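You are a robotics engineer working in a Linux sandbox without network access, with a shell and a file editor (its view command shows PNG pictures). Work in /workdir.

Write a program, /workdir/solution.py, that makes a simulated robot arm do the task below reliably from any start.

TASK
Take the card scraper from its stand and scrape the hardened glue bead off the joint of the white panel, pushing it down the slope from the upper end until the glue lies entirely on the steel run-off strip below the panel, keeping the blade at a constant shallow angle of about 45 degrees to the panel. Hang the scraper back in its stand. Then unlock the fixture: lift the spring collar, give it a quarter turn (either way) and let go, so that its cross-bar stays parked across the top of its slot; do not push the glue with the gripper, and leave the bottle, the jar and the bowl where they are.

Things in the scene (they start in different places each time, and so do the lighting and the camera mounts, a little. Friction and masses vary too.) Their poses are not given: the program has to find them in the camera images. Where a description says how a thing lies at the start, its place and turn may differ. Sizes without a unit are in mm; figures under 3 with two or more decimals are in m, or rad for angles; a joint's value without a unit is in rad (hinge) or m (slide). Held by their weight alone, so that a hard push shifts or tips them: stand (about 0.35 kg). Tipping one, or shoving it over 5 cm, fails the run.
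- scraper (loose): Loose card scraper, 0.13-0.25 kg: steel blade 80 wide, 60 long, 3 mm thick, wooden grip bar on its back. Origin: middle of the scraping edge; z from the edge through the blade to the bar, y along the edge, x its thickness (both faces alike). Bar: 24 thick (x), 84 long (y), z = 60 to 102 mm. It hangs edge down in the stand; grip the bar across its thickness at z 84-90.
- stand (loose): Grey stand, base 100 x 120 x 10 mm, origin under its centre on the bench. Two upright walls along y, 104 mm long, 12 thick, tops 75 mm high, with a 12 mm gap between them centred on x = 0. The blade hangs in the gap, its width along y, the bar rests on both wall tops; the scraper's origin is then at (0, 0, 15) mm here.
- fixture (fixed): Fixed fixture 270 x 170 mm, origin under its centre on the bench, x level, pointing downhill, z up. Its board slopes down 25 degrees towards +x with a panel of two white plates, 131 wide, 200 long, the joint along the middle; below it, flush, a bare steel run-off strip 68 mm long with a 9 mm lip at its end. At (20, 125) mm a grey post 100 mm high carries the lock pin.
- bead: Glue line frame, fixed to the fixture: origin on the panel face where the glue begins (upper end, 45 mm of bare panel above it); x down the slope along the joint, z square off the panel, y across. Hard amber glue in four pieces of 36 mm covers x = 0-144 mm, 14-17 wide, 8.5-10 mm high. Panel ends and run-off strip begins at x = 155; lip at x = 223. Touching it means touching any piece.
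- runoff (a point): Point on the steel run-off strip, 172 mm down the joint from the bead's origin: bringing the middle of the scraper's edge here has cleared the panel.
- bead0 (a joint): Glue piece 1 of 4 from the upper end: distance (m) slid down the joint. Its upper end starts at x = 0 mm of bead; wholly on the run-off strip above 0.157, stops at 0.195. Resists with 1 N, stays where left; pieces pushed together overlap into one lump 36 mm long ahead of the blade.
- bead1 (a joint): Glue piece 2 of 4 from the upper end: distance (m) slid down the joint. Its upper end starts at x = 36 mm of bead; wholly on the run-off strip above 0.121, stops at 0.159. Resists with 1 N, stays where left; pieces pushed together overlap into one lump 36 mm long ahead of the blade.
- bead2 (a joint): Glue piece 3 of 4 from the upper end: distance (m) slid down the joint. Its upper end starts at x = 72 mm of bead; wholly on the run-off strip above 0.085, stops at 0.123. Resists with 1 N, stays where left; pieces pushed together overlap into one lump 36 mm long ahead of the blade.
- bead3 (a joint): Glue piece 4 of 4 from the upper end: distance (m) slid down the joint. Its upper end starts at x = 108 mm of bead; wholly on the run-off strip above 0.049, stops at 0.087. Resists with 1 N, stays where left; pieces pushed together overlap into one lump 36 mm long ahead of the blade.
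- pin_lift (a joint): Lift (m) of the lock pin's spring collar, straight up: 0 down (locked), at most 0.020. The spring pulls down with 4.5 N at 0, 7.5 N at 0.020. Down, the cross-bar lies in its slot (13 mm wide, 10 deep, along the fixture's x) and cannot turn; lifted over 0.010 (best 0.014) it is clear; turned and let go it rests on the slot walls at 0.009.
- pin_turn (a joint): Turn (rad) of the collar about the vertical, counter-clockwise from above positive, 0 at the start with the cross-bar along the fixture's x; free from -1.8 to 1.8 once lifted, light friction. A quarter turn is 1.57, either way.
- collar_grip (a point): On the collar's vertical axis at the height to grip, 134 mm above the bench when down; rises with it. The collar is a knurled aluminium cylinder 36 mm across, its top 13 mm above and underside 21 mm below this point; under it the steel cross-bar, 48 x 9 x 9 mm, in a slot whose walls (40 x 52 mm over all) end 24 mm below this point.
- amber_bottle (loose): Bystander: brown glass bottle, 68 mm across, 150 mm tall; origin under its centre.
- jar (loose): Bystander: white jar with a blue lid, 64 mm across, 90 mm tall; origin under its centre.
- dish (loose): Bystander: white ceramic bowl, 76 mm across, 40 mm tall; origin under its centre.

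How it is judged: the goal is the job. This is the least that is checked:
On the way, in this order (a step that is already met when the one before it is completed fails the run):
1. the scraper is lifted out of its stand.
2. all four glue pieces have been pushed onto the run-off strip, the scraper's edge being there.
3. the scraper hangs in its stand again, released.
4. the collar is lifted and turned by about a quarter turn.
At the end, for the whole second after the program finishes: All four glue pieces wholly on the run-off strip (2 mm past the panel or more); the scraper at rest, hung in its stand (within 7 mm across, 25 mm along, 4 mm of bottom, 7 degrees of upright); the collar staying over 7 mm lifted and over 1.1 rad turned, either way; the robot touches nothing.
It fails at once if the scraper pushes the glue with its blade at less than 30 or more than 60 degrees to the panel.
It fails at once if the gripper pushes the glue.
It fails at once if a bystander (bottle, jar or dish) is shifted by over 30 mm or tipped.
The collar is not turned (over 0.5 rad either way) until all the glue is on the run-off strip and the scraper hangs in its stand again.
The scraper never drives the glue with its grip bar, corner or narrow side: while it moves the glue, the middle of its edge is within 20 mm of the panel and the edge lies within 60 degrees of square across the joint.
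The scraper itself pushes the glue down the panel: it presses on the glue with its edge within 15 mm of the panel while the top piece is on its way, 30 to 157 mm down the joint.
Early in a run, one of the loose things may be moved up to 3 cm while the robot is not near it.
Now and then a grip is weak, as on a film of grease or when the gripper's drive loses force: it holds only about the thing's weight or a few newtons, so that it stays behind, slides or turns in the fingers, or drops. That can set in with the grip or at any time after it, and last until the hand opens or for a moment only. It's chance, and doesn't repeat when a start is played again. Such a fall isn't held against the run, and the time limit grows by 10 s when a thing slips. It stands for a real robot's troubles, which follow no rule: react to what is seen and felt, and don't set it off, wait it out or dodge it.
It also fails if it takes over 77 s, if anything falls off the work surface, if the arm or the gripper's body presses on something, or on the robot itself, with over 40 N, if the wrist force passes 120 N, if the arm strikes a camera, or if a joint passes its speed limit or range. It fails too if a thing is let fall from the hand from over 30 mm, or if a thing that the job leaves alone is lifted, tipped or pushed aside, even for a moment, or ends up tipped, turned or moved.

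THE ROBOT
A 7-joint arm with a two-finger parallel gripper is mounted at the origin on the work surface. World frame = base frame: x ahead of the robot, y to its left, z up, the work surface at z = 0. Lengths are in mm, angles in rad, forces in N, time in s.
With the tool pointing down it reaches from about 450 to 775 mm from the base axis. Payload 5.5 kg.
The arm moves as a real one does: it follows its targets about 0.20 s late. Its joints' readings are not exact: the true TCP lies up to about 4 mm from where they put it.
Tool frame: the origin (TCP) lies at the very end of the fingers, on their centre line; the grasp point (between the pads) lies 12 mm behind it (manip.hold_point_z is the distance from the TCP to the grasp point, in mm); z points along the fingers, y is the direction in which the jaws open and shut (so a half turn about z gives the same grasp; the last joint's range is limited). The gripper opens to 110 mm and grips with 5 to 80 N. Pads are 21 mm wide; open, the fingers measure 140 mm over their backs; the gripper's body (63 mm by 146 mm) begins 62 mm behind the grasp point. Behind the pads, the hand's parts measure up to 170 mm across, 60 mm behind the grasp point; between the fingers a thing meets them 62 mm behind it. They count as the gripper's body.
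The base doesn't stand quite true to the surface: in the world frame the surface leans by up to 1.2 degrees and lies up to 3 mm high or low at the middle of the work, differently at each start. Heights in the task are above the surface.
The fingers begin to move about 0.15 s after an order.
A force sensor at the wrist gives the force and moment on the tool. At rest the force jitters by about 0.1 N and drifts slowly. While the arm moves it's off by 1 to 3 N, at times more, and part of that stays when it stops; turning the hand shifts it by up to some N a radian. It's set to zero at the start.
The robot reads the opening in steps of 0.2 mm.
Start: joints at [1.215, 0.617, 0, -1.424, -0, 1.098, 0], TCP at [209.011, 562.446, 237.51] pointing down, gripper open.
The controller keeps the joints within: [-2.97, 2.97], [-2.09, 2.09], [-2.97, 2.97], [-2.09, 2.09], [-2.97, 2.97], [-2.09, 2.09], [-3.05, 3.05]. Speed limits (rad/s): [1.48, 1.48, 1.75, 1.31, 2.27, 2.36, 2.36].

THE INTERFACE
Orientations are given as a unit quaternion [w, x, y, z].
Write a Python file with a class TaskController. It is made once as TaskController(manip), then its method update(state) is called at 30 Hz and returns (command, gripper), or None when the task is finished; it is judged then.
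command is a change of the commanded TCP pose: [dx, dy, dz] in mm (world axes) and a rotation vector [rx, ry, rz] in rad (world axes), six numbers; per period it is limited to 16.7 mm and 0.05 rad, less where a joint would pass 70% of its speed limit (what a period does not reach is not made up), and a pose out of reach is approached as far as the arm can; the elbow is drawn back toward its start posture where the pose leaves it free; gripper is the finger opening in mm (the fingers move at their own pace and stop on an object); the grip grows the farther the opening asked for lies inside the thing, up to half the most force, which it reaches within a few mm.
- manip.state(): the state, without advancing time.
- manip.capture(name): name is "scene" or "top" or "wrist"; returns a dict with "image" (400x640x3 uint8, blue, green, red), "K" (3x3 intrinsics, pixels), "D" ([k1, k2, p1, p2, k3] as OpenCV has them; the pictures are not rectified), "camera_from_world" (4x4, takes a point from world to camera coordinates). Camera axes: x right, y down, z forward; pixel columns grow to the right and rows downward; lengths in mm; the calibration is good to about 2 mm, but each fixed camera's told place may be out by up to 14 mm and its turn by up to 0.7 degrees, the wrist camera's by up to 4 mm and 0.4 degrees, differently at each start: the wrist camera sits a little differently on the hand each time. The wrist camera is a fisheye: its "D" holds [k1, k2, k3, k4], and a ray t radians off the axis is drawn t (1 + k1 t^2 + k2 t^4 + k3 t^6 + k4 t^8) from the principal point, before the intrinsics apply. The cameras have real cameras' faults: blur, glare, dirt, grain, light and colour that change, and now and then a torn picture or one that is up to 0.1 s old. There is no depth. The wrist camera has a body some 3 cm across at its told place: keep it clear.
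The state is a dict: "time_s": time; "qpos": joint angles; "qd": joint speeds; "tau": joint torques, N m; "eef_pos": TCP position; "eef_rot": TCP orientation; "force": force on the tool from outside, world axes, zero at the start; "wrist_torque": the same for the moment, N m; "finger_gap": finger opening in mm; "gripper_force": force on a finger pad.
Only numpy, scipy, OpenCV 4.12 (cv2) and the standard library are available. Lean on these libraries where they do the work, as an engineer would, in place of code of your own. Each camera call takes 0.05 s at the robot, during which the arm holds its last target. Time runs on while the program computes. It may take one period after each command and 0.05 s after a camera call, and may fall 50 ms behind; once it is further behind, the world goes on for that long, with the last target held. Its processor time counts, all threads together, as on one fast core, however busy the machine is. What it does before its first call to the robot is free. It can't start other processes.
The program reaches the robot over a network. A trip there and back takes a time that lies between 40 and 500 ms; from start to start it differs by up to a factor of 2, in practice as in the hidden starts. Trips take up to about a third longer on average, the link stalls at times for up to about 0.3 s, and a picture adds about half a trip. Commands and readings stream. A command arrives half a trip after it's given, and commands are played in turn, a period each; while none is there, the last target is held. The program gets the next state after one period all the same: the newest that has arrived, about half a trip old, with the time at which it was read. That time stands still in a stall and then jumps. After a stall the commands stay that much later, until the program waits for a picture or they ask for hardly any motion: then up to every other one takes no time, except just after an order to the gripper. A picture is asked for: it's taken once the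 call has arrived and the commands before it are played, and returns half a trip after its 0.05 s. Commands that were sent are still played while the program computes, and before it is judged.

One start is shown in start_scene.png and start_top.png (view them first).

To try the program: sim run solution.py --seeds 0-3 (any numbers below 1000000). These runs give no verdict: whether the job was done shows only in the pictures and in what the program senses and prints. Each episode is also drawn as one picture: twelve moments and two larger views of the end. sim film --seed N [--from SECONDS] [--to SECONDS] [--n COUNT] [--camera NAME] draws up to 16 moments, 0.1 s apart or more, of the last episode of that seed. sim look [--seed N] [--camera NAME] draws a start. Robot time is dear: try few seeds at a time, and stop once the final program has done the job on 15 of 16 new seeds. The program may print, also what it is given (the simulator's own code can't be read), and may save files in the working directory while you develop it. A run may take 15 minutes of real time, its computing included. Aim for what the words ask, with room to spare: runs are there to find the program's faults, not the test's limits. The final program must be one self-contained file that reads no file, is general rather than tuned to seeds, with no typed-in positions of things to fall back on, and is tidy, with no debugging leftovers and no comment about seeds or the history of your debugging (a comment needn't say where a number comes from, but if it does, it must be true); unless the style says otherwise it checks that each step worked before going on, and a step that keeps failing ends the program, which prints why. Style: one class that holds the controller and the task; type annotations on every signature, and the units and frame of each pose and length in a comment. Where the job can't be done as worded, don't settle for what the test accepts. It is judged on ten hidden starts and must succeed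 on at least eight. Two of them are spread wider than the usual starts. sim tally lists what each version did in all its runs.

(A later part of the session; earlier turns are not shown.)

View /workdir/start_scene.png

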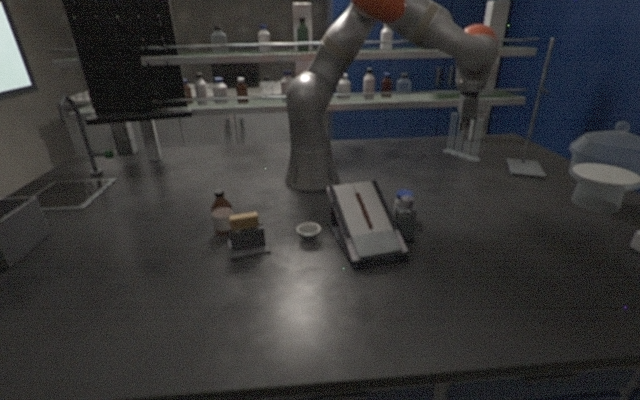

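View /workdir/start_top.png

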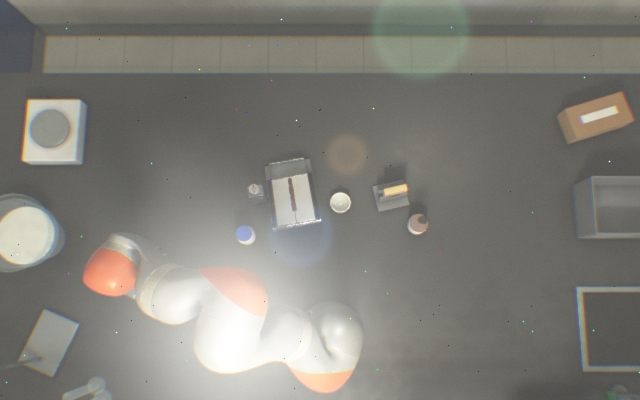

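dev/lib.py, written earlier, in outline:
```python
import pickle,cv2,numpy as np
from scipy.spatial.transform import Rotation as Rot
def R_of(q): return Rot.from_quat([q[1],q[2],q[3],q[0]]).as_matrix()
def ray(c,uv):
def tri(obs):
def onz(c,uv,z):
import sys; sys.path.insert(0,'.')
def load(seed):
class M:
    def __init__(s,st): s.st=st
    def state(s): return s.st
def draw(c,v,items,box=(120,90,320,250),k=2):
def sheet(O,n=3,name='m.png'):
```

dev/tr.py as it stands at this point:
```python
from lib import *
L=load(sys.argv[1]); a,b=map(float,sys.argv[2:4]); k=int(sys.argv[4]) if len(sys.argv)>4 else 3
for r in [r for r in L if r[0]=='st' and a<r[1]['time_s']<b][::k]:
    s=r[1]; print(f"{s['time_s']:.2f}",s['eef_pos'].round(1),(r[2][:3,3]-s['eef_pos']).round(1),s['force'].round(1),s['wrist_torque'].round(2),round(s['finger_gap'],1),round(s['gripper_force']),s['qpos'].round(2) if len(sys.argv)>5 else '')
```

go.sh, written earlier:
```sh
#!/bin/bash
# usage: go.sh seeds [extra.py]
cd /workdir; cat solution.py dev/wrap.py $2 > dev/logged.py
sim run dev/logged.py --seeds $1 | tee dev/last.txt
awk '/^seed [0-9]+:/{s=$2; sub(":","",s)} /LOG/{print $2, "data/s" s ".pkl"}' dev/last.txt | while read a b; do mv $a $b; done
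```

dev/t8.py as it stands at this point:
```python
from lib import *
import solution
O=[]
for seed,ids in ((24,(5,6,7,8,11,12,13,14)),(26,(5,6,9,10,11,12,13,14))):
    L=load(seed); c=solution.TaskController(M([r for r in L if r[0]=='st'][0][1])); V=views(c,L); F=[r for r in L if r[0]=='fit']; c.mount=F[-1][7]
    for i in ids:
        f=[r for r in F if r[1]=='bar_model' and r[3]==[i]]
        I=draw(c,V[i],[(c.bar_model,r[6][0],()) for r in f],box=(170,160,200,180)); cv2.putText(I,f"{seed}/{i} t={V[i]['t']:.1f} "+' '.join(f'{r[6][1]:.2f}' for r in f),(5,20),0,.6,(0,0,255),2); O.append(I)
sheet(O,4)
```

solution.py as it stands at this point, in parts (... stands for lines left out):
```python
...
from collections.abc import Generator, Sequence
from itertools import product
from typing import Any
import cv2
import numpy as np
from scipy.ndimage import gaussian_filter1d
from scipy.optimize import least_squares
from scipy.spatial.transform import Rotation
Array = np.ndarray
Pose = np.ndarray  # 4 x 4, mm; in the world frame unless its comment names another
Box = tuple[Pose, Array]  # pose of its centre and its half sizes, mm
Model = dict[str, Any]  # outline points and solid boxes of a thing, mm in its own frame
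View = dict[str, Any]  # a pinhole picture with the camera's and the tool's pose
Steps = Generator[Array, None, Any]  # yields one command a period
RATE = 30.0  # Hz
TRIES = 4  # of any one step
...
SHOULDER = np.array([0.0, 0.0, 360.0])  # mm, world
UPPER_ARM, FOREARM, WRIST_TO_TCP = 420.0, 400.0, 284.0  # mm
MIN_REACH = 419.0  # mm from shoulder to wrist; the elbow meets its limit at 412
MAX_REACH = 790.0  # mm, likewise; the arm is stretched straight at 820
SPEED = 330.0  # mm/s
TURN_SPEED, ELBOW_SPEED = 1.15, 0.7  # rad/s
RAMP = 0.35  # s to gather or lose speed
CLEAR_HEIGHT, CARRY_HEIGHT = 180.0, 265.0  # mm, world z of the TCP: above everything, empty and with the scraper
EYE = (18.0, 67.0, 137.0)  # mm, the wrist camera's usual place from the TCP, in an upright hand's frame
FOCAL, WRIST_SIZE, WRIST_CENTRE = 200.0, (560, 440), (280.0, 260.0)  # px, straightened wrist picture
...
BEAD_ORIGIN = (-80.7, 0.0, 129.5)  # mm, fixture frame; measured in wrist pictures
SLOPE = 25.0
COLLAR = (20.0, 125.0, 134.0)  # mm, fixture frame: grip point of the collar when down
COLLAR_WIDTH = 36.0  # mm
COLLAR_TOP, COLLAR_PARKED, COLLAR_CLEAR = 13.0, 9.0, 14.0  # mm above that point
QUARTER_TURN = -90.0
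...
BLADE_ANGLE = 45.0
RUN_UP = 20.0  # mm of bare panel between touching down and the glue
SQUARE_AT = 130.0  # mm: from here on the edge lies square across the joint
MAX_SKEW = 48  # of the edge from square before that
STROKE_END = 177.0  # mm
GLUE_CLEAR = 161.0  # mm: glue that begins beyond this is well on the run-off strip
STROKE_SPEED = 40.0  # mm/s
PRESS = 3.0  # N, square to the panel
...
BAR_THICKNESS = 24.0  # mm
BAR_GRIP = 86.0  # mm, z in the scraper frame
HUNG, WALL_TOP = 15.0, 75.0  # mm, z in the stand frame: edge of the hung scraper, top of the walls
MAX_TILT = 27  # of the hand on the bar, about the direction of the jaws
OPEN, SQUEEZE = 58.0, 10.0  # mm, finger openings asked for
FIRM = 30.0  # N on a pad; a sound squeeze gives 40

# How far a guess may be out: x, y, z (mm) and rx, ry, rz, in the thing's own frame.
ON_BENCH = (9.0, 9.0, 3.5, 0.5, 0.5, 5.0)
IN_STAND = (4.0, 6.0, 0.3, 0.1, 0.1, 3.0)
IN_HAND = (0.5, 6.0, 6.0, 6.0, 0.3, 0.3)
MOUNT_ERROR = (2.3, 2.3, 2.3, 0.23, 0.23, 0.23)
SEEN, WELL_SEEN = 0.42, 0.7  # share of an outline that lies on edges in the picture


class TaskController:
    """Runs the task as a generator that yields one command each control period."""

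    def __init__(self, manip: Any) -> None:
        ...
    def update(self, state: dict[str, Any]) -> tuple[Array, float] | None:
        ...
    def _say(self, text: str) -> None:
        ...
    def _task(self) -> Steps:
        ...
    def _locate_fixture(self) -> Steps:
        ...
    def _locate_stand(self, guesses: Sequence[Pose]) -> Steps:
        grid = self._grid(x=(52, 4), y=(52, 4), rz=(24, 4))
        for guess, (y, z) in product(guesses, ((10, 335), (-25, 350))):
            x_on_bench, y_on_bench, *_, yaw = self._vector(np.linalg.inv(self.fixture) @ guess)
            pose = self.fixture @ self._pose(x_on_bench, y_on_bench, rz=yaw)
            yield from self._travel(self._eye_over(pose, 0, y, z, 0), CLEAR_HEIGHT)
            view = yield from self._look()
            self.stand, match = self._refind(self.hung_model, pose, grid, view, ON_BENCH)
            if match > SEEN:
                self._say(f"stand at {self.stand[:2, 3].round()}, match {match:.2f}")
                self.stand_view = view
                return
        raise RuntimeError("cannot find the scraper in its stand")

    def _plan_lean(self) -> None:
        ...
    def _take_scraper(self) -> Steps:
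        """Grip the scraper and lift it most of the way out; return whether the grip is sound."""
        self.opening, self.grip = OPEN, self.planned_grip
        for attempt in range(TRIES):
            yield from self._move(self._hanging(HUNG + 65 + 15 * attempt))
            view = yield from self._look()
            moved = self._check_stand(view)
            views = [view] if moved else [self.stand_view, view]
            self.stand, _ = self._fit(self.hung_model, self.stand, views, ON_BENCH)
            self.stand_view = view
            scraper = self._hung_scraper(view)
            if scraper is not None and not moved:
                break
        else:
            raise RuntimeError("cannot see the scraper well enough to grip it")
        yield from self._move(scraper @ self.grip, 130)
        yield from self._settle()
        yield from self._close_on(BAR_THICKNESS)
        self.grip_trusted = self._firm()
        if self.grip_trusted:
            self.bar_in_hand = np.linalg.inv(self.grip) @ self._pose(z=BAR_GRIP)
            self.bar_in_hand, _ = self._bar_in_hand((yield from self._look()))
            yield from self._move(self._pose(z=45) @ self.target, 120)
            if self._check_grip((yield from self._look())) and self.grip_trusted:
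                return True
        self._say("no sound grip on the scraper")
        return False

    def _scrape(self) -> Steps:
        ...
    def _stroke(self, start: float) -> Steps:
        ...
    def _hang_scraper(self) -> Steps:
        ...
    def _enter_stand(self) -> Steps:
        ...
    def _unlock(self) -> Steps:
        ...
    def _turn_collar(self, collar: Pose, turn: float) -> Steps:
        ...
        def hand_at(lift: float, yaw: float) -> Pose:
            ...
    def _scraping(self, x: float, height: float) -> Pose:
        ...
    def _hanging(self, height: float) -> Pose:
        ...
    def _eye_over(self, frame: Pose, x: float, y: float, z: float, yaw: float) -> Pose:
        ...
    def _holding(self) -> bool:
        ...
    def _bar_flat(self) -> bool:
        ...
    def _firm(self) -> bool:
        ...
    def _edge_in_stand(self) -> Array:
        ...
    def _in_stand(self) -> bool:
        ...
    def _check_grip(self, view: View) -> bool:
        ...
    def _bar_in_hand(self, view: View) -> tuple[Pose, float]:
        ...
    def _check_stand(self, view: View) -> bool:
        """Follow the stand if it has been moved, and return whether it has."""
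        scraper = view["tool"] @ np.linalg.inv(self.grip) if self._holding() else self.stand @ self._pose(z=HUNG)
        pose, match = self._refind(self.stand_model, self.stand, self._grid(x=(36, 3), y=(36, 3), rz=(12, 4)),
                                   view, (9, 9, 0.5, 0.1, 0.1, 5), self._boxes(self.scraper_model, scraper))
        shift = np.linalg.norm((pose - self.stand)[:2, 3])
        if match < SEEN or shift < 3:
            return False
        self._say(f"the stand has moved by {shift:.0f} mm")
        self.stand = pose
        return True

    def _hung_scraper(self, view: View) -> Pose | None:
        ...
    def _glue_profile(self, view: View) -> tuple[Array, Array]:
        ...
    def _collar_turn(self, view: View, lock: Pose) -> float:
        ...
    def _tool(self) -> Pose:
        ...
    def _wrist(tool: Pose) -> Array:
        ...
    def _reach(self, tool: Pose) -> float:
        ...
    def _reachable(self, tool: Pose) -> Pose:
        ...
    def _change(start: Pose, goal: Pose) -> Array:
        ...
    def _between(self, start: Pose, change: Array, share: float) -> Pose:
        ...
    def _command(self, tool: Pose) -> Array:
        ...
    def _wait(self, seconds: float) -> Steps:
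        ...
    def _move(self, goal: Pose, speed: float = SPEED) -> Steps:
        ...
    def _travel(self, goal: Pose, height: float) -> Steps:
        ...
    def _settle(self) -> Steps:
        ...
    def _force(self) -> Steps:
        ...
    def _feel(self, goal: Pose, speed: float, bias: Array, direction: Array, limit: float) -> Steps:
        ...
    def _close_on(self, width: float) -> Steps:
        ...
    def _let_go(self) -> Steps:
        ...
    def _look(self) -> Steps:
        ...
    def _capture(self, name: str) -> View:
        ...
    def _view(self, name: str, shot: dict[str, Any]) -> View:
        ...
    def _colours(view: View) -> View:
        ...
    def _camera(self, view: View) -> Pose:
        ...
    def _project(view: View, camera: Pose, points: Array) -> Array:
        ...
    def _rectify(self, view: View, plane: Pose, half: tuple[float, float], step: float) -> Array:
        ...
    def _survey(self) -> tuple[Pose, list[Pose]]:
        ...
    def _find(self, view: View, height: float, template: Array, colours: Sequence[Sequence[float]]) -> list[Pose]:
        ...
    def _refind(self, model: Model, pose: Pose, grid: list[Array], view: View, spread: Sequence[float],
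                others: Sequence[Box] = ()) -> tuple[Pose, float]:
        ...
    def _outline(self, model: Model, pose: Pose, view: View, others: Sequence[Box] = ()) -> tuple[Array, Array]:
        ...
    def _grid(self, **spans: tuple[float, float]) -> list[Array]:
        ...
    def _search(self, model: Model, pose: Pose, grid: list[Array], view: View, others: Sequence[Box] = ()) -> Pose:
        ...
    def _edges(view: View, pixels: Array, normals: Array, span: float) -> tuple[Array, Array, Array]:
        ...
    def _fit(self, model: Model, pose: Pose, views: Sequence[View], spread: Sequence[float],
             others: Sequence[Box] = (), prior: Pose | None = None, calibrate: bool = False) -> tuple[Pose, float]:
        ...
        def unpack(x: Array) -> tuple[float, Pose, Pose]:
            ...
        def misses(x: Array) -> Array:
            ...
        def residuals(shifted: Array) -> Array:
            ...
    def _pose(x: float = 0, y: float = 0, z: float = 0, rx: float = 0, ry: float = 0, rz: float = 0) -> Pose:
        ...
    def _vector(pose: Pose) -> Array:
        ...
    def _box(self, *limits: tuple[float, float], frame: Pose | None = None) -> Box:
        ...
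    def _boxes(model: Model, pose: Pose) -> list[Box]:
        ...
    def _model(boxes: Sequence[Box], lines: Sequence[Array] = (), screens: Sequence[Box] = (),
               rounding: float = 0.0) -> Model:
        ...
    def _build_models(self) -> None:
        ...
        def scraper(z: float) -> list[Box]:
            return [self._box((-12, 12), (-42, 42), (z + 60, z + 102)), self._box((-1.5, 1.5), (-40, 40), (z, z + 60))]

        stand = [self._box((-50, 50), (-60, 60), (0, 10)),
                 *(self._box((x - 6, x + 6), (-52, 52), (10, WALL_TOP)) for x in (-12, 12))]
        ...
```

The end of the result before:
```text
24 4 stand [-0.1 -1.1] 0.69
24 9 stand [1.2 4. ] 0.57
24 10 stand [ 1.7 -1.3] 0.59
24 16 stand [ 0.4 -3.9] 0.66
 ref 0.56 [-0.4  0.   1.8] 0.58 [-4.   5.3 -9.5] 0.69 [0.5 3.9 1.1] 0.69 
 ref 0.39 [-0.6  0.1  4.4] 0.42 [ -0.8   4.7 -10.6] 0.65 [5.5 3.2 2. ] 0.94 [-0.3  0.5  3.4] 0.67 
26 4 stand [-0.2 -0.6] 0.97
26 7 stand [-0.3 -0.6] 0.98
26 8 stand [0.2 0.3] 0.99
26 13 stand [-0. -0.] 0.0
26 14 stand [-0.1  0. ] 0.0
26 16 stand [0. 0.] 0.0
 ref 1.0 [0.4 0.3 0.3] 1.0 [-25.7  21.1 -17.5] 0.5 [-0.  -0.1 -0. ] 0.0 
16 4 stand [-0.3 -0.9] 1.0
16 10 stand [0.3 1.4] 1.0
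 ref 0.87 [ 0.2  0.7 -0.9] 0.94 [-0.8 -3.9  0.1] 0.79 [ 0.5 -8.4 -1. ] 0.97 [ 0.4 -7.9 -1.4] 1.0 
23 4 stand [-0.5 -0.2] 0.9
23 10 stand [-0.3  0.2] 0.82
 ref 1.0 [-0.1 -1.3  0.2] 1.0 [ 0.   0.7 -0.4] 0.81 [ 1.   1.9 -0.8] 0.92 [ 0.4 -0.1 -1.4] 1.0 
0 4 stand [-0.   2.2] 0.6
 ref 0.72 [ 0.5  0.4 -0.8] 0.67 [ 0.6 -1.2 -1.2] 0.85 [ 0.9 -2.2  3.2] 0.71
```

```bash
cd /workdir; sed -i 's/SEEN, WELL_SEEN = 0.42, 0.7 /SEEN, WELL_SEEN = 0.42, 0.8 /' solution.py
python3 - <<'E'
import sys; sys.path.insert(0,'dev')
from lib import *
import solution,time
c=solution.TaskController(M([r for r in load(14) if r[0]=='st'][0][1])); c.stand=c._pose(600,200)
for r in (520,490,470,450,430,410):
    c.fixture=c._pose(r,0); t=time.time()
    try: c._plan_lean()
    except RuntimeError as e: print(e)
    print(r,round(time.time()-t,2))
E
f(){ (cat dev/fault.py; echo "FAULTS=$2") > dev/f.py; dev/go.sh $1 dev/f.py; }
f 37 "{'_stroke':(4,23.98,None)}"
f 34 "{'_scrape':(1.0,24.6,3),'_turn_collar':(0,36.3,None)}"
```

```text
  0.0 s  hand tilted by -18, edge skewed by -30 degrees
520 0.06
  0.0 s  hand tilted by -27, edge skewed by -30 degrees
490 0.07
the panel is too near the robot to scrape it at 45 degrees
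470 0.11
the panel is too near the robot to scrape it at 45 degrees
450 0.09
the panel is too near the robot to scrape it at 45 degrees
430 0.09
the panel is too near the robot to scrape it at 45 degrees
410 0.09
seed 37: ran (54.43 s, 0.88 s of it while the program computed)
  peaks (forces smoothed over 0.04 s; joint_speed as a share of its limit): {'wrist_N': 19.17, 'joint_speed': 0.63}
      4.8 s  fixture at [499. 134.], match 0.72
      7.3 s  stand at [ 676. -193.], match 0.74
      7.3 s  hand tilted by 18, edge skewed by 21 degrees
     20.7 s  FAULT (576, 23.98, None)
     28.5 s  the glue begins at 178 mm
     31.4 s  the stand has moved by 9 mm
     40.8 s  the stand has moved by 15 mm
     40.8 s  the scraper hangs [ 5.1 -1.3] mm off centre
     53.1 s  the collar is turned by -90 degrees
seed 37 drawn, picture: /workdir/pics/film_32_37.png
1 run
seed 34: ran (21.71 s, 0.84 s of it while the program computed)
  peaks (forces smoothed over 0.04 s; joint_speed as a share of its limit): {'wrist_N': 3.69, 'joint_speed': 0.48}
      6.0 s  fixture at [ 489. -160.], match 0.72
      7.7 s  stand at [588.  75.], match 0.75
      7.7 s  hand tilted by -12, edge skewed by -12 degrees
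     13.2 s  FAULT (354, 24.6, 3)
     15.8 s  the scraper has left the hand
     20.3 s  giving up: the scraper has fallen and does not hang in its stand
seed 34 drawn, picture: /workdir/pics/film_33_34.png
1 run
```

```bash
cd /workdir; cat > dev/t10.py <<'E'
from lib import *
import solution
L=load(37); c=solution.TaskController(M([r for r in L if r[0]=='st'][0][1])); V=views(c,L); F=[r for r in L if r[0]=='fit']; c.mount=F[-1][7]; O=[]
S=[r for r in F if r[1]=='hung_model'][-1][6][0]
for r in F:
    if r[1] in('hung_model','stand_model'): print(r[1],r[3],c._vector(np.linalg.inv(S)@r[6][0]).round(1),round(r[6][1],2))
for i in (3,4,6,9,10,11):
    f=[r for r in F if r[1] in('stand_model','hung_model') and r[3]==[i]]
    I=draw(c,V[i],[(getattr(c,r[1]),r[6][0],r[4][1] if len(r[4])>1 else ()) for r in f],box=(170,130,200,200),k=3); cv2.putText(I,f"{i} t={V[i]['t']:.1f}",(5,20),0,.6,(0,0,255),2); O.append(I)
sheet(O,3)
E
python3 dev/t10.py; python3 dev/tr.py 37 31.4 40 8
```

View /workdir/m.png

```text
hung_model [3] [ 0.4  0.1 -1.6 -0.   0.1 -0.2] 0.74
hung_model [3] [ 0.3  0.1 -1.6 -0.   0.1 -0.2] 0.74
stand_model [4] [-0.3 -0.9 -1.6  0.   0.2  0. ] 0.7
stand_model [4] [-0.3 -0.9 -1.6  0.   0.2  0. ] 0.7
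hung_model [3, 4] [ 0. -0.  0. -0.  0. -0.] 0.65
stand_model [9] [ 0.6 -1.3  0.1  0.  -0.   4.5] 0.29
stand_model [9] [ 2.8 -8.8 -0.5  0.  -0.1  8.6] 0.78
stand_model [10] [-0.5 -9.2 -0.7  0.1 -0.   9.4] 0.42
stand_model [10] [-12.  -11.2  -0.5   0.1  -0.1   9.1] 0.77
31.57 [ 674.4 -190.9  181.2] [-0.  0. -0.] [-0.   0.2  0. ] [ 0.47 -0.15  0.  ] 24.0 0 
31.84 [ 674.4 -190.9  181. ] [-0.  -1.7 -2.5] [-0.2  0.6  0.1] [ 0.47 -0.15  0.  ] 24.0 0 
32.11 [ 674.4 -194.2  176.3] [-0.1 -5.3 -7.6] [-0.3  0.2 -0.1] [ 0.49 -0.14  0.  ] 24.0 0 
32.38 [ 674.3 -199.5  168.8] [ 0.  -1.3 -3.7] [-0.2 -0.7  0. ] [ 0.47 -0.1   0.01] 24.0 0 
32.64 [ 674.4 -200.7  164.6] [ 0.  -0.2 -3.2] [ 0.   0.7 -0. ] [ 0.48 -0.09 -0.  ] 24.0 0 
32.91 [ 674.4 -200.9  160.9] [ 0.  -0.1 -3.2] [ 0.1 -0.2  0. ] [ 0.5  -0.11  0.02] 24.0 0 
33.17 [ 674.4 -201.1  157.1] [ 0.  -0.1 -3.2] [ 0.4 -0.2 -0.1] [ 0.49 -0.1   0.01] 24.0 0 
33.44 [ 674.4 -201.2  153.4] [-0.  -0.1 -3.2] [ 0.  -0.1  0.2] [ 0.48 -0.11  0.01] 24.0 0 
33.71 [ 674.4 -201.3  149.7] [-0.  -0.1 -3.2] [-0.2 -0.4 -0.1] [ 0.49 -0.09  0.01] 24.0 0 
33.98 [ 674.4 -201.4  145.9] [ 0.  -0.1 -3.2] [ 0.5  0.  -0. ] [ 0.47 -0.09  0.01] 24.0 0 
34.24 [ 674.4 -201.5  142.2] [ 0.  -0.1 -3.2] [ 0.3 -0.5  0.1] [ 0.48 -0.1   0.01] 24.0 0 
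34.51 [ 674.4 -201.7  138.5] [-0.  -0.1 -3.2] [-0.1 -0.4  0.1] [ 0.49 -0.09 -0.  ] 24.0 0 
34.77 [ 674.4 -201.8  134.7] [ 0.  -0.1 -2.8] [-0.2 -0.1  0.2] [ 0.48 -0.1  -0.01] 24.0 0 
35.04 [ 674.5 -201.9  131.7] [-0.  -0.2 -7.5] [-0.3 -0.2  0.2] [ 0.48 -0.09 -0.  ] 24.0 0 
35.31 [ 674.5 -202.2  122.2] [  0.   -0.3 -10.5] [ 0.1 -0.3 -0.1] [ 0.49 -0.09  0.02] 24.0 0 
35.58 [ 674.5 -202.6  110.5] [ 0.  -0.2 -4.9] [-0.2 -0.3 -0.2] [ 0.49 -0.08  0.01] 24.0 0 
35.84 [ 674.5 -202.8  105.7] [ 0.  -0.1 -2.1] [ 0.  -0.3 -0. ] [ 0.48 -0.09  0.01] 24.0 0 
36.11 [ 674.5 -202.8  103.3] [-0.  -0.1 -1.9] [ 0.1 -0.2 -0.1] [ 0.49 -0.1   0.01] 24.0 0 
36.38 [ 674.5 -202.9  101.1] [ 0.  -0.  -1.8] [-0.3 -0.2  0.1] [ 0.49 -0.08  0.01] 24.0 0 
36.64 [ 674.5 -203.    99. ] [ 0.  -0.1 -1.8] [-0.2  0.1  0.1] [ 0.49 -0.1   0.01] 24.0 0 
36.90 [ 674.5 -203.1   96.9] [-0.  -0.1 -1.9] [-0.1 -0.2 -0.1] [ 0.48 -0.09 -0.  ] 24.0 0 
37.17 [ 674.5 -203.1   94.8] [-0.  -0.  -1.9] [-0.  -0.3  0.1] [ 0.49 -0.1   0.01] 24.0 0 
37.44 [ 674.5 -203.2   92.6] [ 0.  -0.  -1.8] [ 0.  -0.4  0. ] [ 0.49 -0.1  -0.  ] 24.0 0 
37.71 [ 674.5 -203.3   90.5] [ 0.  -0.  -1.8] [0.1 0.  0.2] [ 0.48 -0.08 -0.  ] 24.0 0 
37.98 [ 674.5 -203.3   88.3] [ 0.  -0.1 -1.8] [-0.  -0.1  0. ] [ 0.48 -0.1   0.01] 24.0 0 
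38.24 [ 674.5 -203.4   86.2] [ 0.  -0.  -1.8] [-0.2  0.2 -0. ] [ 0.47 -0.09  0.  ] 24.0 0 
38.51 [ 674.6 -203.5   84. ] [-0.  -0.1 -1.8] [-0.  -0.3 -0.1] [ 0.47 -0.1   0.  ] 24.0 0 
38.77 [ 674.5 -203.5   81.9] [ 0.  -0.1 -1.8] [-0.1 -0.3  0. ] [ 0.49 -0.09  0.01] 24.0 0 
39.04 [ 674.6 -203.7   80.1] [-0.1  0.  -1.1] [-2.4  1.7 10.9] [ 0.17  0.5  -0.16] 24.0 5 
39.31 [ 674.8 -203.8   79.9] [-0.3  0.1 -0.8] [-3.7  2.3 18.5] [-0.09  0.85 -0.24] 24.0 9 
39.58 [ 675.1 -203.9   79.7] [-0.5  0.2 -0.1] [ 2.4 -0.8 12.3] [-0.27 -0.12  0.17] 55.9 6 
39.84 [ 674.4 -203.5   83.6] [ 0.1  0.8 21.9] [ 0.1 -0.1 -1.4] [ 0.51 -0.09  0.01] 57.9 0
```

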